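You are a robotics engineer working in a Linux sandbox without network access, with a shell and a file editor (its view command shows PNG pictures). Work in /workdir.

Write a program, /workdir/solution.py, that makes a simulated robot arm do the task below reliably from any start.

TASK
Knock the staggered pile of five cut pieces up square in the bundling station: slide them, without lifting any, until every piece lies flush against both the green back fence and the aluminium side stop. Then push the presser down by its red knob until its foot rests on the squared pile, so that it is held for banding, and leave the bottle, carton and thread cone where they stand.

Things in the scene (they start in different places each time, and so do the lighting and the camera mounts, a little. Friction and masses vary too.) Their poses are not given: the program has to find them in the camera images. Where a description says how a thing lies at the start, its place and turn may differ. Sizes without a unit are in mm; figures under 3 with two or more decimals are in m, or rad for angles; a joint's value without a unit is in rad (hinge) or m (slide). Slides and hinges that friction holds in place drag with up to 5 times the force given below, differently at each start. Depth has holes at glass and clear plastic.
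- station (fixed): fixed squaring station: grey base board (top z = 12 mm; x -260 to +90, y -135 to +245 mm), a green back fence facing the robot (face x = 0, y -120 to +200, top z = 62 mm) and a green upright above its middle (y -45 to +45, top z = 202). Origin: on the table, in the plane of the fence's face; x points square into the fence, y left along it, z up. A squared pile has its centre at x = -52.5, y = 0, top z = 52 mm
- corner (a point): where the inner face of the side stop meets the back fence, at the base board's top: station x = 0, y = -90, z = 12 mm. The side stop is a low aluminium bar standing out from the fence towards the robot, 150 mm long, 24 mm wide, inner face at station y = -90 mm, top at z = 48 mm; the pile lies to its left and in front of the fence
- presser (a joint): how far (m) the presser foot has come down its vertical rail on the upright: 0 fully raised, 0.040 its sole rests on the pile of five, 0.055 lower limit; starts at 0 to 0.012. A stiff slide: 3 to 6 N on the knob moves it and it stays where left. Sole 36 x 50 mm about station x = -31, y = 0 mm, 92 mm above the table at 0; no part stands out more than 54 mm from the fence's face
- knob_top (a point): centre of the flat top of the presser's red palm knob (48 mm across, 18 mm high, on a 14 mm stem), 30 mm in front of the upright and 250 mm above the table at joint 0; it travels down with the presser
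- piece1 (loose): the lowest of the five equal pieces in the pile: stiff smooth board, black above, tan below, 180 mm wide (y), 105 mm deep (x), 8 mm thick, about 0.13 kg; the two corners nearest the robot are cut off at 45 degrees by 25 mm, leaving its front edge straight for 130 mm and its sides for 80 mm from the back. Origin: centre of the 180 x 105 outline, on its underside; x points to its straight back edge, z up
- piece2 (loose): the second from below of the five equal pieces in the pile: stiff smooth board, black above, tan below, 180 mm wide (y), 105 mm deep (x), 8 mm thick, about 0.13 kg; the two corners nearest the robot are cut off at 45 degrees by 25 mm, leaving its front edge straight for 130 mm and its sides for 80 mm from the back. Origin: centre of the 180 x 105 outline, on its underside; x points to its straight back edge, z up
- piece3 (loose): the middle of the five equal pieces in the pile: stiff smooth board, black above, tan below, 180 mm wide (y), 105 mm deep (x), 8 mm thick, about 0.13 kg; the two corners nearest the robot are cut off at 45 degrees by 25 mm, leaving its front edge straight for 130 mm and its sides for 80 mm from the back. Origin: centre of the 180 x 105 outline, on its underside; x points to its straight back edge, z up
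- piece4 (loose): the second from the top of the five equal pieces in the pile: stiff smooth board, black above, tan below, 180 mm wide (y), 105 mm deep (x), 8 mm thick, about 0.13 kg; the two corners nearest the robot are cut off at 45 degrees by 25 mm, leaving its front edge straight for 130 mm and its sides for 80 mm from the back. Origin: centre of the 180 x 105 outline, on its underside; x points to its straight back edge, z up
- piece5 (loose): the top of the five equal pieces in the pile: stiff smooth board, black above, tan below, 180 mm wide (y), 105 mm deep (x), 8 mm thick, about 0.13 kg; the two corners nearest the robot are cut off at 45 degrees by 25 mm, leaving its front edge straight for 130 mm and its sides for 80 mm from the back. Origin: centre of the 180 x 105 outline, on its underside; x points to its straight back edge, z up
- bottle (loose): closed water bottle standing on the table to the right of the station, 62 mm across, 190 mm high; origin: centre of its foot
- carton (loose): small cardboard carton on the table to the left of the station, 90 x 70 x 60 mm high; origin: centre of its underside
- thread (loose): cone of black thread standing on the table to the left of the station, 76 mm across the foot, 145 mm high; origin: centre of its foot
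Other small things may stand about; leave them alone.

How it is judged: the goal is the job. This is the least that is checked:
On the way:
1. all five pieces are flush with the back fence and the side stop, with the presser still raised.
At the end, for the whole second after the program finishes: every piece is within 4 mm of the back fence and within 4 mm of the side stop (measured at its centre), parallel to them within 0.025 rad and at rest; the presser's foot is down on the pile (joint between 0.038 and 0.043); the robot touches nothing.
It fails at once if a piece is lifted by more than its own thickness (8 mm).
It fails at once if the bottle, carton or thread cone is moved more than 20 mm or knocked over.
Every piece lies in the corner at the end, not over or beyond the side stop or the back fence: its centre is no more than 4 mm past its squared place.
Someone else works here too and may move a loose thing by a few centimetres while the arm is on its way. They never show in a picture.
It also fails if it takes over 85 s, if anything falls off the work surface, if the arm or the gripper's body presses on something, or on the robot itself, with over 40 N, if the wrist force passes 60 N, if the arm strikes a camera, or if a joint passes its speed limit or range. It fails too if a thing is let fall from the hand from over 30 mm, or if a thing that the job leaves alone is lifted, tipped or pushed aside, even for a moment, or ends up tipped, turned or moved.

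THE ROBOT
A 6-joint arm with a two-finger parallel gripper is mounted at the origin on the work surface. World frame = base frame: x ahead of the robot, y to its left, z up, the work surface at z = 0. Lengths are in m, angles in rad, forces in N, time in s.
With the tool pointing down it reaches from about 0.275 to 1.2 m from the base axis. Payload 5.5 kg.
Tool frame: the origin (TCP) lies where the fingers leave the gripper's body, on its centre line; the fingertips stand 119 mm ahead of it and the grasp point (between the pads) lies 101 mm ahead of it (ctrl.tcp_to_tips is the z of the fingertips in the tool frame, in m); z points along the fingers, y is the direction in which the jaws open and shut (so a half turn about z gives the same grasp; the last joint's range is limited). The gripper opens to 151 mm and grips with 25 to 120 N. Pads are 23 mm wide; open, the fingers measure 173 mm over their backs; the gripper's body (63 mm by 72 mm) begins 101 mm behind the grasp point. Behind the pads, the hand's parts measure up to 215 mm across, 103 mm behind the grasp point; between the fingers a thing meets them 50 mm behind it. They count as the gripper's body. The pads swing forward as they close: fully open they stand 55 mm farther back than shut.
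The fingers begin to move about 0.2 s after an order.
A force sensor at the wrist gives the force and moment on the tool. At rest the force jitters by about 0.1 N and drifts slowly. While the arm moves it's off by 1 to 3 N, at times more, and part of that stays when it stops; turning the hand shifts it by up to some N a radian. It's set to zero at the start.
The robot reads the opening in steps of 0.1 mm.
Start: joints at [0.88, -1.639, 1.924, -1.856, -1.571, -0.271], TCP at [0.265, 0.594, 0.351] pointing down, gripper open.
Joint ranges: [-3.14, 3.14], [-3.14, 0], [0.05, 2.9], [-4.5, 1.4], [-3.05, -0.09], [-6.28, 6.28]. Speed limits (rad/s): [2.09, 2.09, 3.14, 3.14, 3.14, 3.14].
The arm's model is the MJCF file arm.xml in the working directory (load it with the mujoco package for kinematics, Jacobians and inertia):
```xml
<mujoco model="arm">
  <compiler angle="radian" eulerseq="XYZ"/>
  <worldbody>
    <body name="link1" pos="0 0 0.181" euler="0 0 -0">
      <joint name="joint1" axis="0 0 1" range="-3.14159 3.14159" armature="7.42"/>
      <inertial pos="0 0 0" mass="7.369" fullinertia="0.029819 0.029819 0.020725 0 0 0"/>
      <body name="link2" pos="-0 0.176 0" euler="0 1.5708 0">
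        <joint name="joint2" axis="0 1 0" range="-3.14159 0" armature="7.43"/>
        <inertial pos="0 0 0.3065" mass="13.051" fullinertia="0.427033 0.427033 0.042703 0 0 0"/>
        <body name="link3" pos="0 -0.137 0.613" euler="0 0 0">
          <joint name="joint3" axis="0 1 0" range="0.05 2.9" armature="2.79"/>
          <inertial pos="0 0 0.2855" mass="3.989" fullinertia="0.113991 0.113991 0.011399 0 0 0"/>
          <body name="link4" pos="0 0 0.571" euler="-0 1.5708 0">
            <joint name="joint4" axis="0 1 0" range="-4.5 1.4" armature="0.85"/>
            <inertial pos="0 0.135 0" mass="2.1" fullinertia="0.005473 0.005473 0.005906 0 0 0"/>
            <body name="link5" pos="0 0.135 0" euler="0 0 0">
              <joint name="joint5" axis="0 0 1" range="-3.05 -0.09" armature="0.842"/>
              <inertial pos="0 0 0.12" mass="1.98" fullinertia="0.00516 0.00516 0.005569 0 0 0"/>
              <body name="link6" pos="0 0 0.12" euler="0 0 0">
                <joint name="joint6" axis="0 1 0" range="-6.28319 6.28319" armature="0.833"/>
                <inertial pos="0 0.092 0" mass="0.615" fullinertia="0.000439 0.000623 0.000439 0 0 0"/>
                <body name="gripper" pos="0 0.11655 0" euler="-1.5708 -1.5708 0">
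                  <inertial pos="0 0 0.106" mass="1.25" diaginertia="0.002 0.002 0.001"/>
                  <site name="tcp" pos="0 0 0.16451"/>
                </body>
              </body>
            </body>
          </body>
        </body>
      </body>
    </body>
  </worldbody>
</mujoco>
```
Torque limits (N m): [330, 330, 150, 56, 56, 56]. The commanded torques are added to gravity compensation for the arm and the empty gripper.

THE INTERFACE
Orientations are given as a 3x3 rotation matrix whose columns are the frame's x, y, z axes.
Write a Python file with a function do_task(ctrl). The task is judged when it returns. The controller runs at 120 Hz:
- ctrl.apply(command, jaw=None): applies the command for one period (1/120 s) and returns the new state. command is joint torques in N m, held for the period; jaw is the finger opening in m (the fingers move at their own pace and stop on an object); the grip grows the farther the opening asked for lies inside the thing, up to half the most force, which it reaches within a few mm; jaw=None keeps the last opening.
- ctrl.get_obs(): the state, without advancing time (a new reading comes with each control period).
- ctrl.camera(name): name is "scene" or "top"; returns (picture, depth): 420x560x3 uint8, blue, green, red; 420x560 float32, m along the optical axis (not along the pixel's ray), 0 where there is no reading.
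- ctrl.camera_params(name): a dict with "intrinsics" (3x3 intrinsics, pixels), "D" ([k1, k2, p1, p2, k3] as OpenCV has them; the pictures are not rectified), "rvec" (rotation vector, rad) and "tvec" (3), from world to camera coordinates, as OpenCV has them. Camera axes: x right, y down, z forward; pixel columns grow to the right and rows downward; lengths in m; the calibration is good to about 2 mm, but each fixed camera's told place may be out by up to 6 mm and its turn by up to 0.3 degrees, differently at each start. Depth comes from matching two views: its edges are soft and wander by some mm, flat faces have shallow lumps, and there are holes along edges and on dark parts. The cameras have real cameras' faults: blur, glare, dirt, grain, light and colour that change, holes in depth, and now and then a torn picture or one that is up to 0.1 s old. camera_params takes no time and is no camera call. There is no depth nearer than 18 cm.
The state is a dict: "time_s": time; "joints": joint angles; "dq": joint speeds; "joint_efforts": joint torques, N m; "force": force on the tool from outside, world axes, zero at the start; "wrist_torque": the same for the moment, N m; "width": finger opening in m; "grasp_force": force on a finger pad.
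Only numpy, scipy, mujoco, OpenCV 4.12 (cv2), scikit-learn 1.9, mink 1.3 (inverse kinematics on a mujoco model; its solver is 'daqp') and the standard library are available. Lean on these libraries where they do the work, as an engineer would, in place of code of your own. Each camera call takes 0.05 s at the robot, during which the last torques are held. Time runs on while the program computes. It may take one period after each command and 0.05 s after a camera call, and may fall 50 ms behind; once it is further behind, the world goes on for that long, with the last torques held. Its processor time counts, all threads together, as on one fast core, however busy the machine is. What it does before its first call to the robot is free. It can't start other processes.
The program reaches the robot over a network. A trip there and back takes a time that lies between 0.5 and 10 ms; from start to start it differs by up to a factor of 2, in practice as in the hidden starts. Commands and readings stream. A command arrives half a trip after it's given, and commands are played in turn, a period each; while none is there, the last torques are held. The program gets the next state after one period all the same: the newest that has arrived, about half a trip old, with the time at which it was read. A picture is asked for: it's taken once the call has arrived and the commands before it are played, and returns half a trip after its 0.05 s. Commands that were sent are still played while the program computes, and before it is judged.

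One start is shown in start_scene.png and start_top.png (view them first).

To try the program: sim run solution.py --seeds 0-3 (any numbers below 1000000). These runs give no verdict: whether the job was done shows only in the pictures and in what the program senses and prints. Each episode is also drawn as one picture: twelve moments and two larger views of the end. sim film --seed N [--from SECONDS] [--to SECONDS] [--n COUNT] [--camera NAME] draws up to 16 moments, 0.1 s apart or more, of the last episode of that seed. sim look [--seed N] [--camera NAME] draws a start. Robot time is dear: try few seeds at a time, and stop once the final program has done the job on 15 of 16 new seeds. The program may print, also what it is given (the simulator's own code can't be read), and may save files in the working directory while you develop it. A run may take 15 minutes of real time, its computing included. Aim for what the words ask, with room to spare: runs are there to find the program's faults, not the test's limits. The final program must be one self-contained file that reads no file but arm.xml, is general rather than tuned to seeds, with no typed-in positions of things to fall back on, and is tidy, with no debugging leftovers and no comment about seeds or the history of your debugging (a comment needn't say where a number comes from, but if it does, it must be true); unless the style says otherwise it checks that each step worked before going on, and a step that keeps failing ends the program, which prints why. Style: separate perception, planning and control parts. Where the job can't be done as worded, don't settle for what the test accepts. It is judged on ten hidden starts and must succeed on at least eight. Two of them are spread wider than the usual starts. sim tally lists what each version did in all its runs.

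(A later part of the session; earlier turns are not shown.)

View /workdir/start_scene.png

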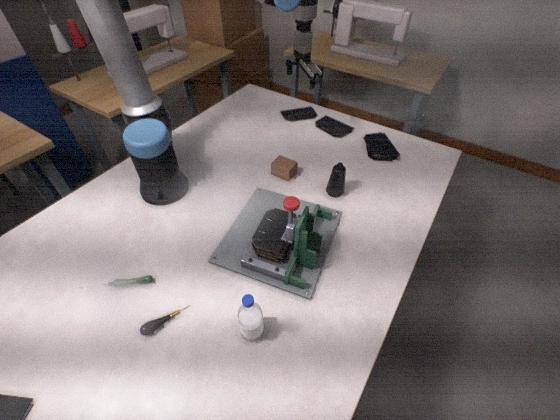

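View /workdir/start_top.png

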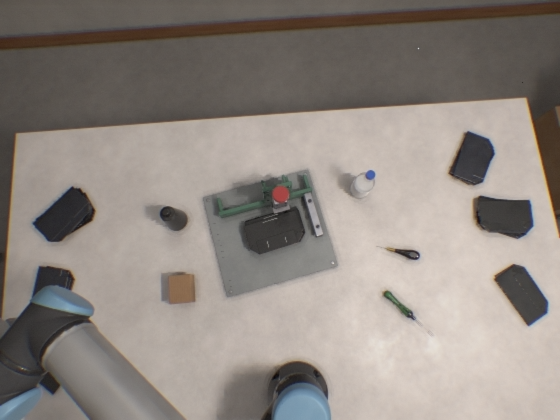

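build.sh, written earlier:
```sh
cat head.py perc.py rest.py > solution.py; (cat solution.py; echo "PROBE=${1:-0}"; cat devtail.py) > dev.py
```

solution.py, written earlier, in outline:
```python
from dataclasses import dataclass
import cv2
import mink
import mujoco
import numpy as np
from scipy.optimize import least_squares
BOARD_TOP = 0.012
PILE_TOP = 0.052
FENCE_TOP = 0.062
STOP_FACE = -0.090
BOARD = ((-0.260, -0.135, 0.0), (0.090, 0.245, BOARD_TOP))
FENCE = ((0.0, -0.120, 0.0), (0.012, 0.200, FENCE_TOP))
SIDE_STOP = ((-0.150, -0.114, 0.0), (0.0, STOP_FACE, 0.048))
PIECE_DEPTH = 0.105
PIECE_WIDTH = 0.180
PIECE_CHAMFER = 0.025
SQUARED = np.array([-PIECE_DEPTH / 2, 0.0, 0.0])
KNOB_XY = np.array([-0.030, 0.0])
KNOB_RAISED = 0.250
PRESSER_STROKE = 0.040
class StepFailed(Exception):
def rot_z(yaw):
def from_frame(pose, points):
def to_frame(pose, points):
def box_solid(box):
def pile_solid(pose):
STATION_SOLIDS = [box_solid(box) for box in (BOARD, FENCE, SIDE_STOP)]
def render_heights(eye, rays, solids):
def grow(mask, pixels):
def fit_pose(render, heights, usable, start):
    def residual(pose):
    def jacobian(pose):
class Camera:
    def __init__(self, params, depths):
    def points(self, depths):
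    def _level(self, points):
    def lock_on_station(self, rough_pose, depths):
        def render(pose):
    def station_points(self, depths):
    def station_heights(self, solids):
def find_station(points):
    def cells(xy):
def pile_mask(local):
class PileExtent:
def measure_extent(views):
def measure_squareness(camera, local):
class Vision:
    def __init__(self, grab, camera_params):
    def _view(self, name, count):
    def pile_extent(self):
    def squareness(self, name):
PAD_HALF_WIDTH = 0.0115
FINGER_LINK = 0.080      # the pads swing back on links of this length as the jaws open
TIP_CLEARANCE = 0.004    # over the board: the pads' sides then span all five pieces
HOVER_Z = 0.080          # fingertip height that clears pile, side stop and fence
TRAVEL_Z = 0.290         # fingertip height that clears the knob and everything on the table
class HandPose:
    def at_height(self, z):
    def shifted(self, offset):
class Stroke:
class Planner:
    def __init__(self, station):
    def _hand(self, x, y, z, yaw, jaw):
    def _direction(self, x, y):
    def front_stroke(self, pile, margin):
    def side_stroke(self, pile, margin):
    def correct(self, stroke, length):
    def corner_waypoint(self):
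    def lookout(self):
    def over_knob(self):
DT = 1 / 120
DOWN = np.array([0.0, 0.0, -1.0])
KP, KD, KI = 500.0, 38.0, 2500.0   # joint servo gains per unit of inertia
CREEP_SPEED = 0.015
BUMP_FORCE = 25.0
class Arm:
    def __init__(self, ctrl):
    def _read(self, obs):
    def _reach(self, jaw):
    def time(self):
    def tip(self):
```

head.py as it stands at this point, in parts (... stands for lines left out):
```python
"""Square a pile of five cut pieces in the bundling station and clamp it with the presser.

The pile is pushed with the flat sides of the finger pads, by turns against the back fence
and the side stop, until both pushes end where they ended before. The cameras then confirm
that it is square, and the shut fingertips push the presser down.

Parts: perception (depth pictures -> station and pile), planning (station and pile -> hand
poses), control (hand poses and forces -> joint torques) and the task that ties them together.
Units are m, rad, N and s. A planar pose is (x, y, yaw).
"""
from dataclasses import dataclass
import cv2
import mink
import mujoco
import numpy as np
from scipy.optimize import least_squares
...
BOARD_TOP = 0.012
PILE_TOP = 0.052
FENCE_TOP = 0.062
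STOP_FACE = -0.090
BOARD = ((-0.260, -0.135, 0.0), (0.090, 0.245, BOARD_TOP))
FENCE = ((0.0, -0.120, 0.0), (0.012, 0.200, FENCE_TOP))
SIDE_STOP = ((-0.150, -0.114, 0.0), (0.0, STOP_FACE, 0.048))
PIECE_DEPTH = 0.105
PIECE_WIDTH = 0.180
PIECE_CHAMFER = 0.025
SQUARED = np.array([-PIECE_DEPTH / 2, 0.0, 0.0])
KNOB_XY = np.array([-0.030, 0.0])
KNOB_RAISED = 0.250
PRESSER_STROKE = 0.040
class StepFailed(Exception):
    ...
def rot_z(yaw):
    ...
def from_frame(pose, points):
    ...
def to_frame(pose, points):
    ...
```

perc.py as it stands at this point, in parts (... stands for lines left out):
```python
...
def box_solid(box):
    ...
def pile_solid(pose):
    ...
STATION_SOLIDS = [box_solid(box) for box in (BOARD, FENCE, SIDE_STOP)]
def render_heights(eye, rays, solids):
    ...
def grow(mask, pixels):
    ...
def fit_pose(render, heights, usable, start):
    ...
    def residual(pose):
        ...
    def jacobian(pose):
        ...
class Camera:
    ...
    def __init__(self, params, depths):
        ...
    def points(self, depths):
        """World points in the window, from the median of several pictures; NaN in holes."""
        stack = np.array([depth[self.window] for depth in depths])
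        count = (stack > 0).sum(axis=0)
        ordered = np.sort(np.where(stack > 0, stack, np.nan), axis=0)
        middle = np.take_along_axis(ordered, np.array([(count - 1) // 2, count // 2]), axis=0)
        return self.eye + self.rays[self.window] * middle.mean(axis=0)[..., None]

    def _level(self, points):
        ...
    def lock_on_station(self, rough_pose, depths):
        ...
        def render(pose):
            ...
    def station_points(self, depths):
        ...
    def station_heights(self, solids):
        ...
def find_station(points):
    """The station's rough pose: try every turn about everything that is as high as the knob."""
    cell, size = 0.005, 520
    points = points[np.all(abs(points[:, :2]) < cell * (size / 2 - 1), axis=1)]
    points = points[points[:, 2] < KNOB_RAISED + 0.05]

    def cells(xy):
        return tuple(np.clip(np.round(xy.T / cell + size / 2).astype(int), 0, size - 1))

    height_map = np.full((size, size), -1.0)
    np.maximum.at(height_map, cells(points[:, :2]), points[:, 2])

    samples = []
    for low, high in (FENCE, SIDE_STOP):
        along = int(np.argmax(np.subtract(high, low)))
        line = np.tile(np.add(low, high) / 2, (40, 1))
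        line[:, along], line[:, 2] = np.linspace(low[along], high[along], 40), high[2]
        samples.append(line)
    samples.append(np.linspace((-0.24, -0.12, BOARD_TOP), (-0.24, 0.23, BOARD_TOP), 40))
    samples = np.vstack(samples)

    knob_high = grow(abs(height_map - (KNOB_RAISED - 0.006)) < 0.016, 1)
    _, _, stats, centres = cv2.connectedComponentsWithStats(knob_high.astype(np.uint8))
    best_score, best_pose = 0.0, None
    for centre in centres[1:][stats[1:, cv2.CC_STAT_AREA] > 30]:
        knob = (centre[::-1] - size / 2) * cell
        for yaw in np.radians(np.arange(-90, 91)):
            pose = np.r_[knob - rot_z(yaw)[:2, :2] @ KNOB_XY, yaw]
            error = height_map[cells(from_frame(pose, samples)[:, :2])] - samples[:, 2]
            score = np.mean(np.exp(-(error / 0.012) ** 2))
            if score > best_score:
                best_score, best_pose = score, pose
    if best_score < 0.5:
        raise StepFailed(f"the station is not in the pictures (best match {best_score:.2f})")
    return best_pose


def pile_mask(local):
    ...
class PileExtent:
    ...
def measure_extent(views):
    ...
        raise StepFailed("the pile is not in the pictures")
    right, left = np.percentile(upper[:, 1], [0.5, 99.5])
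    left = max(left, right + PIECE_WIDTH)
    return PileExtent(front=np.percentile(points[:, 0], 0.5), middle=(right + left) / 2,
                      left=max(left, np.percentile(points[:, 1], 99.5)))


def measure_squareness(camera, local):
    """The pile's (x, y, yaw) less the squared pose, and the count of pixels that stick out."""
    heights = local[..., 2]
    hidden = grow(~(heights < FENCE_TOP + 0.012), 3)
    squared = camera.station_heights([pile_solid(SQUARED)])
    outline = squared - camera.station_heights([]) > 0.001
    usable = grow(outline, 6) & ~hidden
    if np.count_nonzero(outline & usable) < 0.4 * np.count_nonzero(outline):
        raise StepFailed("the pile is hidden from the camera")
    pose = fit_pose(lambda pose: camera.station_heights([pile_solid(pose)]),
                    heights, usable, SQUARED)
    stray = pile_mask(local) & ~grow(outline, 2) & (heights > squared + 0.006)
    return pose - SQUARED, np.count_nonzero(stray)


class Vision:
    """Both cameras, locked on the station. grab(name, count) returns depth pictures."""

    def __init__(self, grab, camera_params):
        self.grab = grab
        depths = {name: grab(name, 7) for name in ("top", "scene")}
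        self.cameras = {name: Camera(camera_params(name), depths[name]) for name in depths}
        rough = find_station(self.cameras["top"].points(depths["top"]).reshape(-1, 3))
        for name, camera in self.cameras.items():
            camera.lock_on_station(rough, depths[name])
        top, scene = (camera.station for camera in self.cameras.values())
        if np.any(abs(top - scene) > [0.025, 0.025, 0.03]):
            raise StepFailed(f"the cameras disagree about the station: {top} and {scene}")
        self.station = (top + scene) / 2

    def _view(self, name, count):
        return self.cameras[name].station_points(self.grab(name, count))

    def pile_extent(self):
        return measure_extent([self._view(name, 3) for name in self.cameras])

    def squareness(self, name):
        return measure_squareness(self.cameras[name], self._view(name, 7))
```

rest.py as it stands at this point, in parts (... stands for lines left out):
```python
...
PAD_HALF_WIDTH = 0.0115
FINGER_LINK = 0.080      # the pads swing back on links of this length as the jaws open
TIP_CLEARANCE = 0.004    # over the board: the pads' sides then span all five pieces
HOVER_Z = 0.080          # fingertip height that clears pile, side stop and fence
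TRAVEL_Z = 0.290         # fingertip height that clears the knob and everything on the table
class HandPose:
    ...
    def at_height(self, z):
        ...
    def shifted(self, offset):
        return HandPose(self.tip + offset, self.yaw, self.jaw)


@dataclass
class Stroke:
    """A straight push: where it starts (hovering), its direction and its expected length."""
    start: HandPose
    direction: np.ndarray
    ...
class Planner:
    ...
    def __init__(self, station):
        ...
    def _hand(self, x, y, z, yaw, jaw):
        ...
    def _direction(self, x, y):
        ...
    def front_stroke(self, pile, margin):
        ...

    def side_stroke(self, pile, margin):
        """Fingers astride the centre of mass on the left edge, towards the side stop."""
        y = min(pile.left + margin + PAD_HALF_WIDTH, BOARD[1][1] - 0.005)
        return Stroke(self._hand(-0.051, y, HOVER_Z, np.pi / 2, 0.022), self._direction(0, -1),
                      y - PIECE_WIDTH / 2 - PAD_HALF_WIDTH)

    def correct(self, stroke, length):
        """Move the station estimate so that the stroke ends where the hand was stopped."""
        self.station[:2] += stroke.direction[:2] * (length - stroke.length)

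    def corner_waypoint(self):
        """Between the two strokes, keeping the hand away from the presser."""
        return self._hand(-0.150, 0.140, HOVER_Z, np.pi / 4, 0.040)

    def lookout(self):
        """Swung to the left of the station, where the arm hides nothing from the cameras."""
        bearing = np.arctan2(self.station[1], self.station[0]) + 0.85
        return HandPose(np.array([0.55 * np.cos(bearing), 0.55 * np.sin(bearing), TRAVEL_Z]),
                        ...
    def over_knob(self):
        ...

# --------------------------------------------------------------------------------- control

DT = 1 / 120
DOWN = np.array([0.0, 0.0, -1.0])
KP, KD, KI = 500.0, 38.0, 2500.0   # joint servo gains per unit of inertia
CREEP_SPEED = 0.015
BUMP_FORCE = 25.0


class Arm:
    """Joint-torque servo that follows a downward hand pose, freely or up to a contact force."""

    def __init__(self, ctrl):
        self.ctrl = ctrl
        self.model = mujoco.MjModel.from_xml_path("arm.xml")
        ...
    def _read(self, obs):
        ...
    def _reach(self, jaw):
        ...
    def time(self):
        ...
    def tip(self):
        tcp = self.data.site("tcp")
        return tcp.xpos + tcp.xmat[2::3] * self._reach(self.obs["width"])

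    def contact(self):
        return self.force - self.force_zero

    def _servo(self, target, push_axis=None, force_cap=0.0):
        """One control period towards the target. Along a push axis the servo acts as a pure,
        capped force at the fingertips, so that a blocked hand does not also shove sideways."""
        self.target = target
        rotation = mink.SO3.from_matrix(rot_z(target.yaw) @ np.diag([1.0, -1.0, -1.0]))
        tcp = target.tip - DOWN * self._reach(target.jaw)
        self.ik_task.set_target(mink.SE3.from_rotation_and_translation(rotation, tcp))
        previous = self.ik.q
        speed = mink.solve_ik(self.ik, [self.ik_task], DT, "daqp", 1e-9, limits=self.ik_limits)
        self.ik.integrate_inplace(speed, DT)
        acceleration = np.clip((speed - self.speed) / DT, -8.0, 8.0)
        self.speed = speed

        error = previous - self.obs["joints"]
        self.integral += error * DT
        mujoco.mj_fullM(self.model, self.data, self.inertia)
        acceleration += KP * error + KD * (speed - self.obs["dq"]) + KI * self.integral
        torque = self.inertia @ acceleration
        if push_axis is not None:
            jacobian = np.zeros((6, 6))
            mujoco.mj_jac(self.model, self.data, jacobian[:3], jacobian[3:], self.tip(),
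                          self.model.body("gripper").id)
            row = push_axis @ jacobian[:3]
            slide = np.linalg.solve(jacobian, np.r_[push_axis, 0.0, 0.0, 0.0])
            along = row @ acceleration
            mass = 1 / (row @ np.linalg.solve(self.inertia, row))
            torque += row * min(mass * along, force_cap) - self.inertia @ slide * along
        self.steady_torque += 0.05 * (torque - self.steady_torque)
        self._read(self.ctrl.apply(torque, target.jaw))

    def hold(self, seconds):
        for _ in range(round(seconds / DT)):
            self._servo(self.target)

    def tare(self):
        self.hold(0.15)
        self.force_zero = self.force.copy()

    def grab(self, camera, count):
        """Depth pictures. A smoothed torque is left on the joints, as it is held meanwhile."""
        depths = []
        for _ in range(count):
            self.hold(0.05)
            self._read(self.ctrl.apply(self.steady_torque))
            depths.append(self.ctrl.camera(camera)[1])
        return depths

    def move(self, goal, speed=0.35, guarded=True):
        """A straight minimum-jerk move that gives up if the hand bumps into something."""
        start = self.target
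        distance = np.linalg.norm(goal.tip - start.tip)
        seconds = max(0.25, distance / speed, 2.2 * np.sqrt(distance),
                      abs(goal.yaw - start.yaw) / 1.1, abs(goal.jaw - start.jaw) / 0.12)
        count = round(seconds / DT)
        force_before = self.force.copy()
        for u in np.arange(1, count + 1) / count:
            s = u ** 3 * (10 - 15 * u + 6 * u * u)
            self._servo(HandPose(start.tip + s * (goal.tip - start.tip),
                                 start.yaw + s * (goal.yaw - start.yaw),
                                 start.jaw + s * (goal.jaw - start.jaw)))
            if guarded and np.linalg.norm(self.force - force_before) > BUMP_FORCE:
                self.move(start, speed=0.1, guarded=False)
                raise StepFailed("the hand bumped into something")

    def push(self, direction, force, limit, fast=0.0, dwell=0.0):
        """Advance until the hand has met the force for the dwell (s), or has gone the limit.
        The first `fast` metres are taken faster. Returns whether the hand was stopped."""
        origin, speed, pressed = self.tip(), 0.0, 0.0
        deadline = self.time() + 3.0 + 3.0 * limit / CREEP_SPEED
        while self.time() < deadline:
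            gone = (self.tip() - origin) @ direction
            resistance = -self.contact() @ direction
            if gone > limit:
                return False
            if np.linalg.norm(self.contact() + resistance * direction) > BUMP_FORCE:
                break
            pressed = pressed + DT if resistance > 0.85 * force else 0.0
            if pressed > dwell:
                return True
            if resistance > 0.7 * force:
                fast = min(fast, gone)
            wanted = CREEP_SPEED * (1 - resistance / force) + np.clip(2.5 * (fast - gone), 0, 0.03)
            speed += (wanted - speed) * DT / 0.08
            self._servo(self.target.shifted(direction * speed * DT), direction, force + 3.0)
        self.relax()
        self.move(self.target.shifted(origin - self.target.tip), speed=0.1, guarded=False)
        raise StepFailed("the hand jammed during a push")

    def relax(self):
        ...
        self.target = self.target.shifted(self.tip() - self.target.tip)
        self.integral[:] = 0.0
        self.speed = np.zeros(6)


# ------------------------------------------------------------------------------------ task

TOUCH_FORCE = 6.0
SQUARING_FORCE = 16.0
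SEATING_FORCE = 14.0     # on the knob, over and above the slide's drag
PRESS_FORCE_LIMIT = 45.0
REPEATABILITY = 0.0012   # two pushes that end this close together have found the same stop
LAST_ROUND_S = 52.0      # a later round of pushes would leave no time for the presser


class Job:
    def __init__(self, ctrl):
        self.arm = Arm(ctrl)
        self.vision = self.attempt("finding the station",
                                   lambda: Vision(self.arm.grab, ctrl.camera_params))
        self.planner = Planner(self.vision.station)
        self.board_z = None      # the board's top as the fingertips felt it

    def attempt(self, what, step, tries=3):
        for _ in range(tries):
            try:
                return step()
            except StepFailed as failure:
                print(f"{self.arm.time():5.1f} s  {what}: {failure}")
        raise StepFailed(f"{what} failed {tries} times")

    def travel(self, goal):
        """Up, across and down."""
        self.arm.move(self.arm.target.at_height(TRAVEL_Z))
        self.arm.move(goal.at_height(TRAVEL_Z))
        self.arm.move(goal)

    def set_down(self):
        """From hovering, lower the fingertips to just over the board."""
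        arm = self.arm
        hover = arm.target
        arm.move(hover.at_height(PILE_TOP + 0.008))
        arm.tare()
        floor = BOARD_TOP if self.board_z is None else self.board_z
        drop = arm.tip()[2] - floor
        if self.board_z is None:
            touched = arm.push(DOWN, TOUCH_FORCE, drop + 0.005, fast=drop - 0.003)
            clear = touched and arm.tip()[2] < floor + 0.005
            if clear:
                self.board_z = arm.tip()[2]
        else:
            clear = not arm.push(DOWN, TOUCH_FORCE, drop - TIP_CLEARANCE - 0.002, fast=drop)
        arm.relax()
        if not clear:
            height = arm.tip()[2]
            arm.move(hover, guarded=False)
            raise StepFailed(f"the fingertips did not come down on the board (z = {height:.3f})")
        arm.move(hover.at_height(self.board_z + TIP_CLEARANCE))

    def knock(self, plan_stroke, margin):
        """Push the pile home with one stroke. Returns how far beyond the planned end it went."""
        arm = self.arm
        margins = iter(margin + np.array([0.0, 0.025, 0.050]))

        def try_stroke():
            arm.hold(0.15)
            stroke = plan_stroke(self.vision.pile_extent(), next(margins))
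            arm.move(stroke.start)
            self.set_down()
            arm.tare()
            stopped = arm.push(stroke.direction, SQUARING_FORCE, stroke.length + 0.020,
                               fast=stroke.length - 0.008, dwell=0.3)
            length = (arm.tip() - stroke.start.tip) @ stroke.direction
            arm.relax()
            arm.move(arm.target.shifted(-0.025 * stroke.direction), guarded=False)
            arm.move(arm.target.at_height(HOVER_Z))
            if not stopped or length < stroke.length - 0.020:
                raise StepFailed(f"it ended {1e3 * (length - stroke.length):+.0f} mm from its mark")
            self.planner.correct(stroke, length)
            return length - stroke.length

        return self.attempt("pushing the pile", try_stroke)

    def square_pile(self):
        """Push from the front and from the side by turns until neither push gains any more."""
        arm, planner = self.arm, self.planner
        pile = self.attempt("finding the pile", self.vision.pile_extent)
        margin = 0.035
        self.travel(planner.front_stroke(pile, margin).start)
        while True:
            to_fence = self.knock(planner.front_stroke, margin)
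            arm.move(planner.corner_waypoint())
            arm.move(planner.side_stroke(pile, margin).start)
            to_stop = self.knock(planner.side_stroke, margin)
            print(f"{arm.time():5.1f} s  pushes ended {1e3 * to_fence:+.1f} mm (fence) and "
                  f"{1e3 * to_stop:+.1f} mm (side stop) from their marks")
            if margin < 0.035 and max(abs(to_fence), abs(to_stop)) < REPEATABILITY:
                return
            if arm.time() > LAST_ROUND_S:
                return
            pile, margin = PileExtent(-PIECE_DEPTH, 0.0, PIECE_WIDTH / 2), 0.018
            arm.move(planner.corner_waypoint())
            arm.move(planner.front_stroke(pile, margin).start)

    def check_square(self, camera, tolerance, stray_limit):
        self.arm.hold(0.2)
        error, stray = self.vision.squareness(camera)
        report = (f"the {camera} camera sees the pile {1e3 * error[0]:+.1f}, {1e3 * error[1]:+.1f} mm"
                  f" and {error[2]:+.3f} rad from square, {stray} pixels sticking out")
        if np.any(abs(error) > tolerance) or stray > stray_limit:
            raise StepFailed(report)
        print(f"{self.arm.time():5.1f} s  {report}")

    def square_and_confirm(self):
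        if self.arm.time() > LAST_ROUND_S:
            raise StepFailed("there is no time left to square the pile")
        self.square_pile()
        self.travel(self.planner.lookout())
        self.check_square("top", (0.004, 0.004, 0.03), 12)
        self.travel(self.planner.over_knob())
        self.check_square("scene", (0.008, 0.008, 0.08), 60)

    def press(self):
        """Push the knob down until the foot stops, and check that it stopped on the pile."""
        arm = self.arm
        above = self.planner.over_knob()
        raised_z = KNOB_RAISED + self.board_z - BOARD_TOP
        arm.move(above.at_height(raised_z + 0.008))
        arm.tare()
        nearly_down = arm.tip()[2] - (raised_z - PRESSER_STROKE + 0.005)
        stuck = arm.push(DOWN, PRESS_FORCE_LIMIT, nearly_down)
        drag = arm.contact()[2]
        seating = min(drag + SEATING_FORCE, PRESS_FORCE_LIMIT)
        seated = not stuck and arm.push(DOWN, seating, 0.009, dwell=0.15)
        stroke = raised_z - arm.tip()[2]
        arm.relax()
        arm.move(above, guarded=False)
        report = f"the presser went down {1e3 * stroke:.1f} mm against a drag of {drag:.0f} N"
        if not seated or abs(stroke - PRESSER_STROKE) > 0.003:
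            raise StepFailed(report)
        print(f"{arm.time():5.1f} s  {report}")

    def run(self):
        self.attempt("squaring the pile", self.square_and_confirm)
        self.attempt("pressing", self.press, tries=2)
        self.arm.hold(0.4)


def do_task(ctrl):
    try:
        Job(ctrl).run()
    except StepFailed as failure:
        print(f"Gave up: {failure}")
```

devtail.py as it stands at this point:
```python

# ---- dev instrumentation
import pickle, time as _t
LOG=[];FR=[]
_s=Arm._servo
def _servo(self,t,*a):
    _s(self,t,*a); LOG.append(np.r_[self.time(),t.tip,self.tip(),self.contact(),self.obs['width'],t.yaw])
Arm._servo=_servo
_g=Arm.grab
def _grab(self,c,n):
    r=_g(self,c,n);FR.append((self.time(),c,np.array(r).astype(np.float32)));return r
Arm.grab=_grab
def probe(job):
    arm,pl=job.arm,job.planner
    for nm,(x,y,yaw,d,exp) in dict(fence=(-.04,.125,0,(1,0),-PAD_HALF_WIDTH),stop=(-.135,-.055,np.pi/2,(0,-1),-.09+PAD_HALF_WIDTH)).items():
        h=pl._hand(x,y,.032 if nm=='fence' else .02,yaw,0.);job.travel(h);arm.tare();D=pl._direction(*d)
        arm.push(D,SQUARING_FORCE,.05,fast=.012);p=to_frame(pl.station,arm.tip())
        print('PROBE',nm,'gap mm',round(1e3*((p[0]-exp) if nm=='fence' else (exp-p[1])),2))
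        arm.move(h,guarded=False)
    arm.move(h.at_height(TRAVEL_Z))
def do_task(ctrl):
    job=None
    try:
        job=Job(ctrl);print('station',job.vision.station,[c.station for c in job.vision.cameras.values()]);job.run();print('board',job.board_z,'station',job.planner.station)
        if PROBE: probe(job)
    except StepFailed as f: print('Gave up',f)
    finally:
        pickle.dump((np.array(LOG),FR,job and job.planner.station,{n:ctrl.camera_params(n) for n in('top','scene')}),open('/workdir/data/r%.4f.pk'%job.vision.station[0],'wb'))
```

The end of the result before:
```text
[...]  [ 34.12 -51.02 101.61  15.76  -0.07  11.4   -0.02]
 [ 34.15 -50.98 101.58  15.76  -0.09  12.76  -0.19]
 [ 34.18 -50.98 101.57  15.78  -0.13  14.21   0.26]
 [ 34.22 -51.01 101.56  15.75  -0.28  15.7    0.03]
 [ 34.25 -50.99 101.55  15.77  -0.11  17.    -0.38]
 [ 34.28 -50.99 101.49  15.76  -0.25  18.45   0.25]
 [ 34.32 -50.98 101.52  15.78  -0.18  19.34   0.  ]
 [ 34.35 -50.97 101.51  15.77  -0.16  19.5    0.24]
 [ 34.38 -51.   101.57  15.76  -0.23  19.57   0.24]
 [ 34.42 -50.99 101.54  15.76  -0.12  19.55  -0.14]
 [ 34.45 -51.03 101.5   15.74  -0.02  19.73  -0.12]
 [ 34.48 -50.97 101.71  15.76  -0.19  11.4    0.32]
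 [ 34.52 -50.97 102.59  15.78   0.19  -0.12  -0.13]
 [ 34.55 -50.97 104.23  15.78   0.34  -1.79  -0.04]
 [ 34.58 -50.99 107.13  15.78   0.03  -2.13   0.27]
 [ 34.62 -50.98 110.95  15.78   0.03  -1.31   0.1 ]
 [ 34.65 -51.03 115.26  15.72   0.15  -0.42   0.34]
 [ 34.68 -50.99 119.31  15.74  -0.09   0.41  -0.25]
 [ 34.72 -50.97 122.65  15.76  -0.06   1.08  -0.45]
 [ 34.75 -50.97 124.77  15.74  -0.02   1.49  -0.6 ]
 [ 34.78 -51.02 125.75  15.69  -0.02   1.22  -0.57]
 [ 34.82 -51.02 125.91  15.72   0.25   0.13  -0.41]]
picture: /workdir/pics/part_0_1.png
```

```bash
cd /workdir; cat > a7.py <<'E'
import pickle,sys,glob,os,numpy as np
from solution import *
np.set_printoptions(precision=4,suppress=True,linewidth=150)
for f in ('data/r0.6428.pk','data/r0.6143.pk','data/r0.6606.pk'):
    L,FR,st,P=pickle.load(open(f,'rb'));it=iter(FR)
    V=Vision(lambda n,c:next(it)[2],P.get)
    for t,n,D in FR[6:]:
        c=V.cameras[n];v=c.station_points(D)
        if n=='scene':
            h=v[...,2];m=pile_mask(v)&(abs(h-.052)<.004)
            e=measure_extent([v])
            s=np.array([-.0525,e.middle if t<20 else 0,0]);us=grow(m,6)&~grow(~(h<.074),3)
            print(f,round(t,1),fit_pose(lambda p:c.station_heights([pile_solid(p)]),h,us,s)-SQUARED,e.front)
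    R=rot_z(st[2]);Pp=to_frame(st,L[:,4:7])*1e3;F=L[:,7:10]@R
    if '6143' in f:
        np.set_printoptions(precision=2)
        m=(L[:,0]>16.5)&(L[:,0]<20.5);print(np.c_[L[:,0],Pp,F][m][::12]);np.set_printoptions(precision=4)
E
python3 a7.py
```

View /workdir/pics/part_0_1.png

```text
data/r0.6428.pk 15.1 [-0.0004  0.0521 -0.0323] -0.12458903270407774
data/r0.6428.pk 23.6 [-0.0009 -0.0034  0.0009] -0.12531172622240364
data/r0.6428.pk 30.9 [-0.0006 -0.0032 -0.0096] -0.1238931291381766
data/r0.6428.pk 42.2 [-0.0025 -0.0012 -0.0109] -0.12670571948119846
data/r0.6143.pk 15.3 [-0.0001  0.038   0.024 ] -0.11810358597774744
data/r0.6143.pk 23.4 [-0.0018 -0.0013  0.0196] -0.11850932372522995
data/r0.6143.pk 30.6 [ 0.0001 -0.0013  0.0052] -0.11691475482213927
data/r0.6143.pk 41.9 [-0.0029 -0.0008  0.0134] -0.12041231597011995
[[ 16.51 -50.79 171.86  46.99   0.09  -0.01  -0.08]
 [ 16.61 -50.87 171.88  42.5    0.18   0.29  -0.01]
 [ 16.71 -50.94 171.92  37.98   0.11   0.13   0.13]
 [ 16.81 -51.04 171.9   33.48   0.12   0.16   0.01]
 [ 16.91 -51.   171.85  28.96   0.46   0.02  -0.18]
 [ 17.01 -50.95 171.89  24.51   0.09   0.01   0.27]
 [ 17.11 -50.89 171.87  20.16   0.21   0.21  -0.16]
 [ 17.21 -50.86 171.86  16.96   0.66  -0.1   -1.26]
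 [ 17.31 -50.91 171.88  16.48   0.38   0.45   0.01]
 [ 17.41 -51.02 171.88  15.97   0.34   0.39  -0.4 ]
 [ 17.51 -51.03 171.89  15.91   0.49   0.38  -0.25]
 [ 17.61 -51.03 171.54  15.8   -0.08   0.79   0.09]
 [ 17.71 -51.   168.5   15.76   0.05   0.53  -0.3 ]
 [ 17.81 -51.02 164.59  15.75  -0.11   0.24   0.35]
 [ 17.91 -50.97 160.2   15.79   0.25   0.01   0.28]
 [ 18.01 -51.02 155.75  15.72  -0.24  -0.03   0.07]
 [ 18.11 -51.   151.42  15.76   0.36   0.92   0.14]
 [ 18.21 -51.   147.15  15.76   0.14   0.83  -0.05]
 [ 18.31 -51.   142.71  15.75   0.25   1.44   0.1 ]
 [ 18.41 -51.02 138.2   15.75   0.2    1.18   0.2 ]
 [ 18.51 -51.02 133.73  15.75  -0.43   1.51   0.33]
 [ 18.61 -51.03 129.28  15.72  -0.05   1.57   0.16]
 [ 18.71 -50.98 124.88  15.79   0.16   1.     0.12]
 [ 18.81 -51.04 120.49  15.74   0.03   1.41  -0.02]
 [ 18.91 -51.02 116.11  15.76  -0.05   0.75   0.29]
 [ 19.01 -50.97 112.65  15.75  -0.08   3.19   0.72]
 [ 19.11 -51.02 110.42  15.71  -0.05   4.25  -0.05]
 [ 19.21 -51.03 108.11  15.73  -0.2    4.54   0.17]
 [ 19.31 -51.03 106.27  15.77   0.31   4.77   0.27]
 [ 19.41 -51.01 104.83  15.73   0.37   4.74   0.  ]
 [ 19.51 -51.06 103.57  15.71   0.12   4.62  -0.02]
 [ 19.61 -51.01 102.45  15.74  -0.12   4.74   0.12]
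 [ 19.71 -51.01 101.63  15.74  -0.62   7.25   0.55]
 [ 19.81 -51.03 101.63  15.75  -0.53   9.67   0.26]
 [ 19.91 -51.01 101.58  15.77  -0.62  12.63   0.14]
 [ 20.01 -51.02 101.57  15.75  -0.47  15.83   0.31]
 [ 20.11 -51.04 101.53  15.73  -0.48  18.23  -0.  ]
 [ 20.21 -51.   101.52  15.75  -0.54  19.38   0.19]
 [ 20.31 -51.01 103.74  15.74  -0.17  -1.92  -0.27]
 [ 20.41 -50.97 114.17  15.79  -0.11  -0.67  -0.01]]
data/r0.6606.pk 15.4 [-0.004   0.0579  0.0234] -0.12802561872630058
data/r0.6606.pk 24.1 [-0.0038  0.0006  0.0162] -0.12443104348568569
data/r0.6606.pk 31.5 [-0.0021 -0.0025  0.0166] -0.12578516364889053
data/r0.6606.pk 42.8 [-0.0014 -0.0004  0.0166] -0.12432275202779826
```

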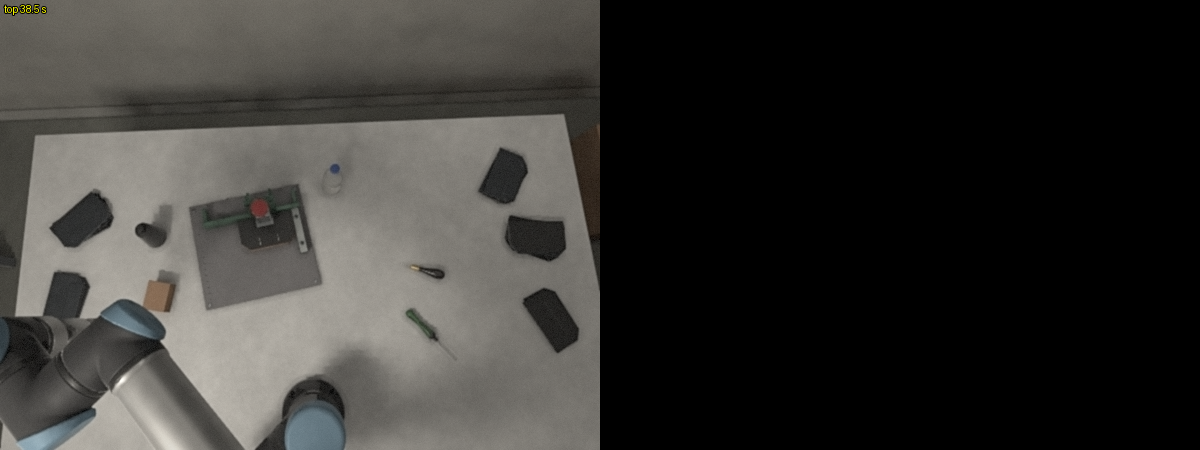

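```bash
cd /workdir; cat > exp.py <<'E'

def do_task(ctrl):
    job=Job(ctrl);arm,pl=job.arm,job.planner
    pile=job.vision.pile_extent();job.travel(pl.front_stroke(pile,.035).start)
    sq=PileExtent(-PIECE_DEPTH,0,.09)
    def rep(nm,n,ax):
        L=np.array(LOG[n:]);P=to_frame(pl.station,L[:,4:7])*1e3;F=L[:,7:10]@rot_z(pl.station[2]);f=F[:,ax]*(-1 if ax==0 else 1)
        i=np.argmax(np.where(P[:,2]<20,f,0));g=(P[:i,ax]-P[i,ax])*(-1 if ax==0 else 1);f=f[:i];ok=P[:i,2]<17
        print(nm,round(arm.time(),1),[round(float(np.mean(f[ok&(g>a)&(g<=b)])),1) for a,b in((8,10),(6,8),(5,6),(4,5),(3,4),(2,3),(1,2),(.4,1))])
    def F(nm,first=False):
        n=len(LOG);print(job.knock(pl.front_stroke,.035 if first else .01));rep(nm,n,0)
    def Sd(nm,first=False):
        arm.move(pl.corner_waypoint());arm.move(pl.side_stroke(pile if first else sq,.02).start);n=len(LOG);print(job.knock(pl.side_stroke,.02));rep(nm,n,1)
        arm.move(pl.corner_waypoint());arm.move(pl.front_stroke(sq,.02).start)
    F('F1',1);Sd('S1',1);F('F2');F('F again');arm.hold(9);F('F after wait');Sd('S2');F('F after S2');Sd('S3');F('F after S3')
E
cat dev.py exp.py > e1.py; sim run e1.py --seeds 1
```

```text
seed 1: ran (77.18 s, 0.34 s of it while the program computed)
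  peaks (forces smoothed over 0.04 s; joint_speed as a share of its limit): {'wrist_N': 21.21, 'joint_speed': 0.67}
  printed:
    0.0006467818108426976
    F1 13.1 [1.7, 1.8, 1.8, 1.8, 1.6, 1.8, 1.8, 4.7]
    -0.002497765173054174
    S1 20.8 [4.6, 5.0, 4.9, 4.9, 5.1, 5.0, 5.0, 5.3]
    -1.4353607160767778e-05
    F2 27.8 [0.0, 0.2, 0.2, 0.2, 0.1, 1.2, 1.5, 1.7]
    2.0554838637398126e-05
    F again 33.3 [0.2, 0.3, 0.4, 0.4, 0.4, 0.5, 0.5, 0.7]
    -6.479756787507868e-06
    F after wait 47.7 [-0.1, -0.1, 0.0, 0.1, 0.1, 0.2, 0.1, 0.3]
    1.2320318876064135e-05
    S2 54.8 [0.1, 0.2, 0.2, 0.3, 0.3, 0.3, 0.3, 0.2]
    -1.7073137555358858e-05
    F after S2 61.8 [-0.2, -0.1, -0.4, -0.2, 0.1, 0.3, 1.0, 1.8]
    2.4202364900784146e-05
    S3 68.9 [0.5, 0.1, 0.2, 0.3, 0.5, 0.4, 0.3, 0.2]
    2.575642825307714e-05
    F after S3 75.9 [-0.2, -0.1, -0.3, 0.0, -0.1, -0.0, 0.6, 1.3]
seed 1 drawn, picture: /workdir/pics/film_11_1.png
1 run
```

```bash
cd /workdir; python3 - <<'E'
s=open('head.py').read()
s=s.replace('''and the side stop, until both pushes end where they ended before. The cameras then confirm
that it is square, and the shut fingertips push the presser down.''','''and the side stop, until both pushes end where they ended before. The cameras then confirm
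that it still lies in the corner, and the shut fingertips push the presser down.''')
open('head.py','w').write(s)

s=open('perc.py').read()
s=s.replace('''several pictures; NaN in holes."""''','''several pictures.
        Small holes are filled from their surroundings, large ones give NaN."""''')
s=s.replace('''        return self.eye + self.rays[self.window] * middle.mean(axis=0)[..., None]
''','''        depth = middle.mean(axis=0)
        coverage = cv2.blur((count > 0).astype(np.float32), (5, 5))
        nearby = cv2.blur(np.nan_to_num(depth), (5, 5)) / np.where(coverage > 0.3, coverage, np.nan)
        return self.eye + self.rays[self.window] * np.where(count > 0, depth, nearby)[..., None]
''')
s=s.replace('''    """The station's rough pose: try every turn about everything that is as high as the knob."""
''','''    """(score from 0 to 1, rough pose) of the station, found by trying every turn about
    everything that is as high as the knob."""
''')
s=s.replace('''    if best_score < 0.5:
        raise StepFailed(f"the station is not in the pictures (best match {best_score:.2f})")
    return best_pose
''','''    return best_score, best_pose
''')
s=s.replace('''        rough = find_station(self.cameras["top"].points(depths["top"]).reshape(-1, 3))
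''','''        for name, camera in self.cameras.items():
            score, rough = find_station(camera.points(depths[name]).reshape(-1, 3))
            if score > 0.5:
                break
        else:
            raise StepFailed("the station is not in the pictures")
''')
a=s.index("def measure_squareness"); b=s.index("class Vision")
s=s[:a]+'''def measure_displacement(camera, local):
    """The pile's (x, y, yaw) less the squared pose, and the count of pile pixels outside the
    squared outline. Depth edges wander by some mm, so this shows gross displacement only."""
    heights = local[..., 2]
    squared = camera.station_heights([pile_solid(SQUARED)])
    outline = squared - camera.station_heights([]) > 0.001
    usable = grow(outline, 6) & ~grow(~(heights < FENCE_TOP + 0.012), 3)
    if np.count_nonzero(usable) < 100:
        raise StepFailed("the corner is hidden from the camera")
    pose = fit_pose(lambda pose: camera.station_heights([pile_solid(pose)]),
                    heights, usable, SQUARED)
    stray = pile_mask(local) & ~grow(outline, 3) & (heights > squared + 0.006)
    return pose - SQUARED, np.count_nonzero(stray)


'''+s[b:]
s=s.replace("def squareness(self","def pile_displacement(self").replace("return measure_squareness","return measure_displacement")
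open('perc.py','w').write(s)

s=open('rest.py').read()
s=s.replace("BUMP_FORCE = 25.0\n","BUMP_FORCE = 25.0\nJOINT_SPEEDS = 0.7 * np.array([2.09, 2.09, 3.14, 3.14, 3.14, 3.14])\n")
s=s.replace('''        return HandPose(self.tip + offset, self.yaw, self.jaw)
''','''        return HandPose(self.tip + offset, self.yaw, self.jaw)

    def towards(self, goal, phase):
        """The pose at a phase (0 to 1) of a straight minimum-jerk move to the goal."""
        s = phase ** 3 * (10 - 15 * phase + 6 * phase ** 2)
        return HandPose(self.tip + s * (goal.tip - self.tip), self.yaw + s * (goal.yaw - self.yaw),
                        self.jaw + s * (goal.jaw - self.jaw))
''')
s=s.replace('''    def _servo(self, target, push''','''    def _ik_step(self, pose):
        """Advance the joint reference to a nearby pose; returns the joint speeds this takes."""
        rotation = mink.SO3.from_matrix(rot_z(pose.yaw) @ np.diag([1.0, -1.0, -1.0]))
        tcp = pose.tip - DOWN * self._reach(pose.jaw)
        self.ik_task.set_target(mink.SE3.from_rotation_and_translation(rotation, tcp))
        speed = mink.solve_ik(self.ik, [self.ik_task], DT, "daqp", 1e-9, limits=self.ik_limits)
        self.ik.integrate_inplace(speed, DT)
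        return speed

    def _duration(self, goal, speed, samples=12):
        """How long a move to the goal takes within the limits of hand, jaws and joints."""
        start, joints = self.target, self.ik.q
        steps = [self._ik_step(start.towards(goal, (i + 1) / samples)) * DT for i in range(samples)]
        self.ik.update(joints)
        distance = np.linalg.norm(goal.tip - start.tip)
        return max(0.25, distance / speed, 2.2 * np.sqrt(distance), abs(goal.jaw - start.jaw) / 0.1,
                   0.85 * np.sqrt(abs(goal.yaw - start.yaw)),
                   samples * np.max(np.abs(steps) / JOINT_SPEEDS))

    def _servo(self, target, push''')
a=s.index("        rotation = mink.SO3.from_matrix(rot_z(target.yaw)"); b=s.index("        acceleration = np.clip(")
s=s[:a]+'''        previous = self.ik.q
        speed = self._ik_step(target)
'''+s[b:]
a=s.index("        depths = []\n"); b=s.index("            if guarded and")
s=s[:a]+'''        self.hold(0.1)
        self._read(self.ctrl.apply(self.steady_torque))
        return [self.ctrl.camera(camera)[1] for _ in range(count)]

    def move(self, goal, speed=0.35, guarded=True):
        """A straight move that backs off and gives up if the hand bumps into something."""
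        start, force_before = self.target, self.force.copy()
        count = round(self._duration(goal, speed) / DT)
        for i in range(count):
            self._servo(start.towards(goal, (i + 1) / count))
'''+s[b:]
s=s.replace('''                self.move(start, speed=0.1, guarded=False)''','''                self.relax()
                self.move(start, speed=0.1, guarded=False)''')
a=s.index("TOUCH_FORCE =")
s=s[:a]+'''TOUCH_FORCE = 6.0
SQUARING_FORCE = 16.0
SEATING_FORCE = 14.0     # on the knob, over and above the slide's drag
PRESS_FORCE_LIMIT = 45.0
WIDE_MARGIN = 0.035      # between fingers and pile on coming down, while it is still staggered
NARROW_MARGIN = 0.015
REPEATABILITY = 0.001    # two pushes that end this close together have found the same stop
MAX_ROUNDS = 4
LAST_STEP_S = 77.0       # a step begun later could not end within the time allowed


class Job:
    def __init__(self, ctrl):
        self.arm = Arm(ctrl)
        self.vision = self.attempt("finding the station",
                                   lambda: Vision(self.arm.grab, ctrl.camera_params))
        self.planner = Planner(self.vision.station)
        self.board_z = None      # the board's top as the fingertips felt it
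        self.stop_felt = False   # whether a side push has fixed the side stop's place

    def report(self, message):
        print(f"{self.arm.time():5.1f} s  {message}")

    def attempt(self, what, step, tries=3):
        for _ in range(tries):
            if self.arm.time() > LAST_STEP_S:
                raise StepFailed(f"no time is left for {what}")
            try:
                return step()
            except StepFailed as failure:
                self.report(f"{what}: {failure}")
        raise StepFailed(f"{what} failed {tries} times")

    def travel(self, goal):
        """Up, across and down."""
        for pose in (self.arm.target.at_height(TRAVEL_Z), goal.at_height(TRAVEL_Z), goal):
            if np.linalg.norm(pose.tip - self.arm.target.tip) > 1e-4:
                self.arm.move(pose)

    def set_down(self, start):
        """Feel the way down to just over the board. The first time, touch it for its height."""
        arm = self.arm
        arm.move(start.at_height(PILE_TOP + 0.010))
        arm.tare()
        if self.board_z is None:
            drop = arm.tip()[2] - BOARD_TOP
            touched = arm.push(DOWN, TOUCH_FORCE, drop + 0.005, fast=drop - 0.005)
            if touched and arm.tip()[2] < BOARD_TOP + 0.004:
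                self.board_z = arm.tip()[2]
            clear = self.board_z is not None
        else:
            drop = arm.tip()[2] - self.board_z
            clear = not arm.push(DOWN, TOUCH_FORCE, drop - TIP_CLEARANCE - 0.002, fast=drop)
        arm.relax()
        if not clear:
            raise StepFailed(f"the fingertips came down to z = {arm.tip()[2]:.3f}, not the board")
        arm.move(start.at_height(self.board_z + TIP_CLEARANCE))

    def run_stroke(self, stroke):
        """Come down, push until the pile stops the hand, back off and rise to hover again.
        Returns how far beyond its planned end the stroke went."""
        arm = self.arm
        try:
            self.set_down(stroke.start)
            arm.tare()
            stopped = arm.push(stroke.direction, SQUARING_FORCE, stroke.length + 0.015,
                               fast=stroke.length - 0.008, dwell=0.3)
            length = (arm.tip() - stroke.start.tip) @ stroke.direction
            arm.relax()
            arm.move(arm.target.shifted(-0.020 * stroke.direction), guarded=False)
        except StepFailed:
            arm.move(arm.target.at_height(HOVER_Z), guarded=False)
            raise
        arm.move(arm.target.at_height(HOVER_Z))
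        overrun = length - stroke.length
        if not stopped or overrun < -0.015:
            raise StepFailed(f"the push ended {1e3 * overrun:+.0f} mm from its mark")
        self.planner.correct(stroke, overrun)
        return overrun

    def knock(self, plan_stroke, margin):
        """From hovering, look where the pile is now and push it home. Each retry starts wider."""
        margins = iter(margin + np.array([0.0, 0.025, 0.050]))
        return self.attempt("pushing the pile", lambda: self.run_stroke(
            plan_stroke(self.vision.pile_extent(), next(margins))))

    def square_pile(self):
        """Push from the front and from the side by turns until neither push gains any more.
        A side push can nudge the pile off the fence, so the last push is from the front."""
        arm, planner = self.arm, self.planner
        pile, margin = self.attempt("finding the pile", self.vision.pile_extent), WIDE_MARGIN
        self.travel(planner.front_stroke(pile, margin).start)
        self.knock(planner.front_stroke, margin)
        for _ in range(MAX_ROUNDS):
            arm.move(planner.corner_waypoint())
            arm.move(planner.side_stroke(pile, margin).start)
            at_stop = self.knock(planner.side_stroke, margin)
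            pile, margin = PileExtent(-PIECE_DEPTH, 0.0, PIECE_WIDTH / 2), NARROW_MARGIN
            arm.move(planner.corner_waypoint())
            arm.move(planner.front_stroke(pile, margin).start)
            at_fence = self.knock(planner.front_stroke, margin)
            self.report(f"pushes ended {1e3 * at_stop:+.1f} mm (side stop) and "
                        f"{1e3 * at_fence:+.1f} mm (fence) from their marks")
            if self.stop_felt and max(abs(at_stop), abs(at_fence)) < REPEATABILITY:
                return
            self.stop_felt = True
        raise StepFailed("the pushes keep ending in different places")

    def check_in_corner(self, camera):
        (dx, dy, turn), stray = self.vision.pile_displacement(camera)
        message = (f"the {camera} camera sees the pile {1e3 * dx:+.0f}, {1e3 * dy:+.0f} mm and "
                   f"{turn:+.2f} rad from the corner, with {stray} pixels outside its outline")
        if max(abs(dx), abs(dy)) > 0.009 or abs(turn) > 0.15 or stray > 25:
            raise StepFailed(message)
        self.report(message)

    def square_and_confirm(self):
        """Ends over the knob, with a last look in case the pile was moved meanwhile."""
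        self.square_pile()
        self.travel(self.planner.lookout())
        self.check_in_corner("top")
        self.travel(self.planner.over_knob())
        self.check_in_corner("scene")

    def press(self):
        """Push the knob down until the foot stops, and check that it stopped on the pile."""
        arm = self.arm
        above = self.planner.over_knob()
        raised_z = KNOB_RAISED + self.board_z - BOARD_TOP
        arm.move(above.at_height(raised_z + 0.008))
        arm.tare()
        nearly_down = arm.tip()[2] - (raised_z - PRESSER_STROKE + 0.005)
        stuck = arm.push(DOWN, PRESS_FORCE_LIMIT, nearly_down, dwell=0.25)
        drag = arm.contact()[2]
        seating = min(drag + SEATING_FORCE, PRESS_FORCE_LIMIT)
        seated = not stuck and arm.push(DOWN, seating, 0.009, dwell=0.15)
        stroke = raised_z - arm.tip()[2]
        arm.relax()
        arm.move(above, guarded=False)
        message = f"the presser stands {1e3 * stroke:.1f} mm down; its drag was {drag:.0f} N"
        if not seated or abs(stroke - PRESSER_STROKE) > 0.002:
            raise StepFailed(message)
        self.report(message)

    def run(self):
        self.attempt("squaring the pile", self.square_and_confirm, tries=2)
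        self.attempt("pressing", self.press, tries=2)
        self.arm.hold(0.4)
        self.arm.ctrl.apply(self.arm.steady_torque)


def do_task(ctrl):
    try:
        Job(ctrl).run()
    except StepFailed as failure:
        print(f"Gave up: {failure}")
'''
s=s.replace('''    def correct(self, stroke, length):''','''    def correct(self, stroke, overrun):''').replace("* (length - stroke.length)\n\n    def corner","* overrun\n\n    def corner")
s=s.replace('''        self.arm.hold(0.4)
        self.arm.ctrl.apply(self.arm.steady_torque)
''','''        self.arm.rest(0.4)
''')
s=s.replace('''    def grab(self, camera, count):
        """Depth pictures. A smoothed torque is left on the joints, as it is held meanwhile."""
        self.hold(0.1)
        self._read(self.ctrl.apply(self.steady_torque))
''','''    def rest(self, seconds):
        """Settle, then leave a smoothed torque on the joints, fit to be held without servoing."""
        self.hold(seconds)
        self._read(self.ctrl.apply(self.steady_torque))

    def grab(self, camera, count):
        """Depth pictures, taken at rest."""
        self.rest(0.2)
''')
open('rest.py','w').write(s)
E
cat > devtail.py <<'E'

# ---- dev instrumentation
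import pickle
LOG=[];FR=[]
_s=Arm._servo
def _servo(self,t,*a):
    _s(self,t,*a); LOG.append(np.r_[self.time(),t.tip,self.tip(),self.contact(),self.obs['width'],t.yaw])
Arm._servo=_servo
_g=Arm.grab
def _grab(self,c,n):
    r=_g(self,c,n);FR.append((self.time(),c,r));return r
Arm.grab=_grab
_e=Vision.pile_extent;EX=[]
def _pe(self):
    r=_e(self);EX.append([round(1e3*v) for v in (r.front,r.middle,r.left)]);return r
Vision.pile_extent=_pe
def probe(job):
    arm,pl=job.arm,job.planner;out=[]
    P=PAD_HALF_WIDTH
    def go(h,via):
        arm.move(arm.target.at_height(max(arm.target.tip[2],HOVER_Z)))
        if via: arm.move(pl.corner_waypoint())
        arm.move(h.at_height(arm.target.tip[2]));arm.move(h)
    for nm,x,y,z,yaw,d,via in (('frontR',-.105-P,-.05,.016,0,(1,0),0),('frontL',-.105-P,.05,.016,0,(1,0),0),('side',-.045,.09+P,.016,np.pi/2,(0,-1),1),('fence',-P,.14,.032,0,(1,0),0)):
        if arm.time()>78: break
        h=pl._hand(x-.007*d[0],y-.007*d[1],z,yaw,0.);go(h,via);arm.hold(.2);arm.tare();D=pl._direction(*d);n=len(LOG)
        arm.push(D,8,.02,dwell=.05);arm.relax();L=np.array(LOG[n:]);g=(pl._hand(x,y,z,0,0).tip-L[:,4:7])@D*1e3;f=-L[:,7:10]@D
        i=np.nonzero(f<0.8)[0][-1];out.append(f'{nm} onset {g[i]:.1f} end {g[-1]:.1f}')
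        arm.move(h.shifted(-D*(.03 if nm=='fence' else .005)),guarded=False)
    print('PROBE',' | '.join(out))
    arm.move(arm.target.at_height(TRAVEL_Z))
def do_task(ctrl):
    job=None
    try:
        job=Job(ctrl);print('station',[c.station.round(4) for c in job.vision.cameras.values()]);job.run();print('board %.4f'%job.board_z,'station',job.planner.station.round(4))
        if PROBE: probe(job)
    except StepFailed as f: print('Gave up',f)
    finally:
        print('extents',EX)
        pickle.dump((np.array(LOG),[(t,c,(np.array(r)*1e4).clip(0,65e3).astype(np.uint16)) for t,c,r in FR[:22]],job and job.planner.station,{n:ctrl.camera_params(n) for n in('top','scene')}),open('/workdir/data/r%.4f.pk'%job.vision.station[0],'wb'))
E
rm data/r*; sh build.sh 1; sim run dev.py --seeds 1,3,4,5
```

```text
seed 1: ran (69.32 s, 0.52 s of it while the program computed)
  peaks (forces smoothed over 0.04 s; joint_speed as a share of its limit): {'wrist_N': 25.25, 'joint_speed': 0.71}
  printed:
    station [array([0.6109, 0.1364, 0.1795]), array([0.6181, 0.1269, 0.1779])]
     27.3 s  pushes ended -2.6 mm (side stop) and +0.0 mm (fence) from their marks
     41.0 s  pushes ended -0.0 mm (side stop) and -0.0 mm (fence) from their marks
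     43.6 s  the top camera sees the pile -2, -1 mm and +0.01 rad from the corner, with 0 pixels outside its outline
     45.7 s  the scene camera sees the pile +0, -2 mm and +0.01 rad from the corner, with 0 pixels outside its outline
     51.9 s  the presser stands 39.8 mm down; its drag was 10 N
    board 0.0118 station [0.6144 0.1343 0.1787]
    PROBE frontR onset 0.1 end 0.0 | frontL onset 0.2 end 0.1 | side onset 0.2 end 0.2 | fence onset 0.2 end 0.2
    extents [[-173, 40, 142], [-175, 39, 146], [-117, 38, 131], [-118, 8, 98], [-118, 9, 102], [-120, 9, 99]]
seed 3: ran (70.61 s, 0.53 s of it while the program computed)
  peaks (forces smoothed over 0.04 s; joint_speed as a share of its limit): {'wrist_N': 25.74, 'joint_speed': 0.71}
  printed:
    station [array([ 0.629 , -0.0672,  0.0273]), array([ 0.6273, -0.0652,  0.0353])]
     29.1 s  pushes ended -0.0 mm (side stop) and +0.1 mm (fence) from their marks
     42.7 s  pushes ended +0.0 mm (side stop) and -0.0 mm (fence) from their marks
     45.4 s  the top camera sees the pile -0, +4 mm and -0.05 rad from the corner, with 0 pixels outside its outline
     47.5 s  the scene camera sees the pile -2, -0 mm and +0.02 rad from the corner, with 0 pixels outside its outline
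     53.5 s  the presser stands 39.8 mm down; its drag was 10 N
    board 0.0118 station [ 0.6275 -0.0662  0.0313]
    PROBE frontR onset 2.4 end 2.3 | frontL onset 2.6 end 2.5 | side onset 0.2 end 0.2 | fence onset 0.4 end 0.3
    extents [[-192, 49, 148], [-193, 49, 144], [-120, 51, 151], [-122, 9, 99], [-123, 9, 99], [-123, 9, 99]]
seed 4: ran (69.54 s, 0.59 s of it while the program computed)
  peaks (forces smoothed over 0.04 s; joint_speed as a share of its limit): {'wrist_N': 25.3, 'joint_speed': 0.71}
  printed:
    station [array([ 0.6813, -0.0505, -0.1682]), array([ 0.6804, -0.0501, -0.1654])]
     28.0 s  pushes ended -0.2 mm (side stop) and -0.0 mm (fence) from their marks
     41.7 s  pushes ended +0.0 mm (side stop) and +0.0 mm (fence) from their marks
     44.4 s  the top camera sees the pile -1, -1 mm and +0.04 rad from the corner, with 0 pixels outside its outline
     46.5 s  the scene camera sees the pile -4, -0 mm and +0.00 rad from the corner, with 0 pixels outside its outline
     52.5 s  the presser stands 39.7 mm down; its drag was 9 N
    board 0.0117 station [ 0.6822 -0.0503 -0.1668]
    PROBE frontR onset 2.9 end 2.7 | frontL onset 3.0 end 2.6 | side onset 0.3 end 0.2 | fence onset 0.1 end -0.0
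    extents [[-158, 50, 146], [-160, 46, 136], [-126, 50, 140], [-125, 8, 98], [-124, 8, 98], [-125, 8, 98]]
seed 5: ran (68.63 s, 0.39 s of it while the program computed)
  peaks (forces smoothed over 0.04 s; joint_speed as a share of its limit): {'wrist_N': 25.86, 'joint_speed': 0.71}
  printed:
    station [array([ 0.6435,  0.0993, -0.0882]), array([ 0.6442,  0.1001, -0.0807])]
     27.3 s  pushes ended -2.4 mm (side stop) and -0.0 mm (fence) from their marks
     41.0 s  pushes ended +0.0 mm (side stop) and -0.0 mm (fence) from their marks
     43.6 s  the top camera sees the pile -2, +0 mm and -0.04 rad from the corner, with 0 pixels outside its outline
     45.7 s  the scene camera sees the pile -1, +2 mm and -0.02 rad from the corner, with 0 pixels outside its outline
     51.5 s  the presser stands 39.8 mm down; its drag was 10 N
    board 0.0117 station [ 0.6422  0.1022 -0.0844]
    PROBE frontR onset 3.1 end 2.5 | frontL onset 3.1 end 2.3 | side onset 0.4 end 0.2 | fence onset -0.1 end -0.1
    extents [[-183, 40, 145], [-184, 39, 142], [-124, 40, 130], [-124, 8, 98], [-127, 9, 99], [-123, 9, 99]]
seed 1 drawn, picture: /workdir/pics/film_15_1.png
seed 3 drawn, picture: /workdir/pics/film_15_3.png
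seed 4 drawn, picture: /workdir/pics/film_15_4.png
seed 5 drawn, picture: /workdir/pics/film_15_5.png
4 run
```

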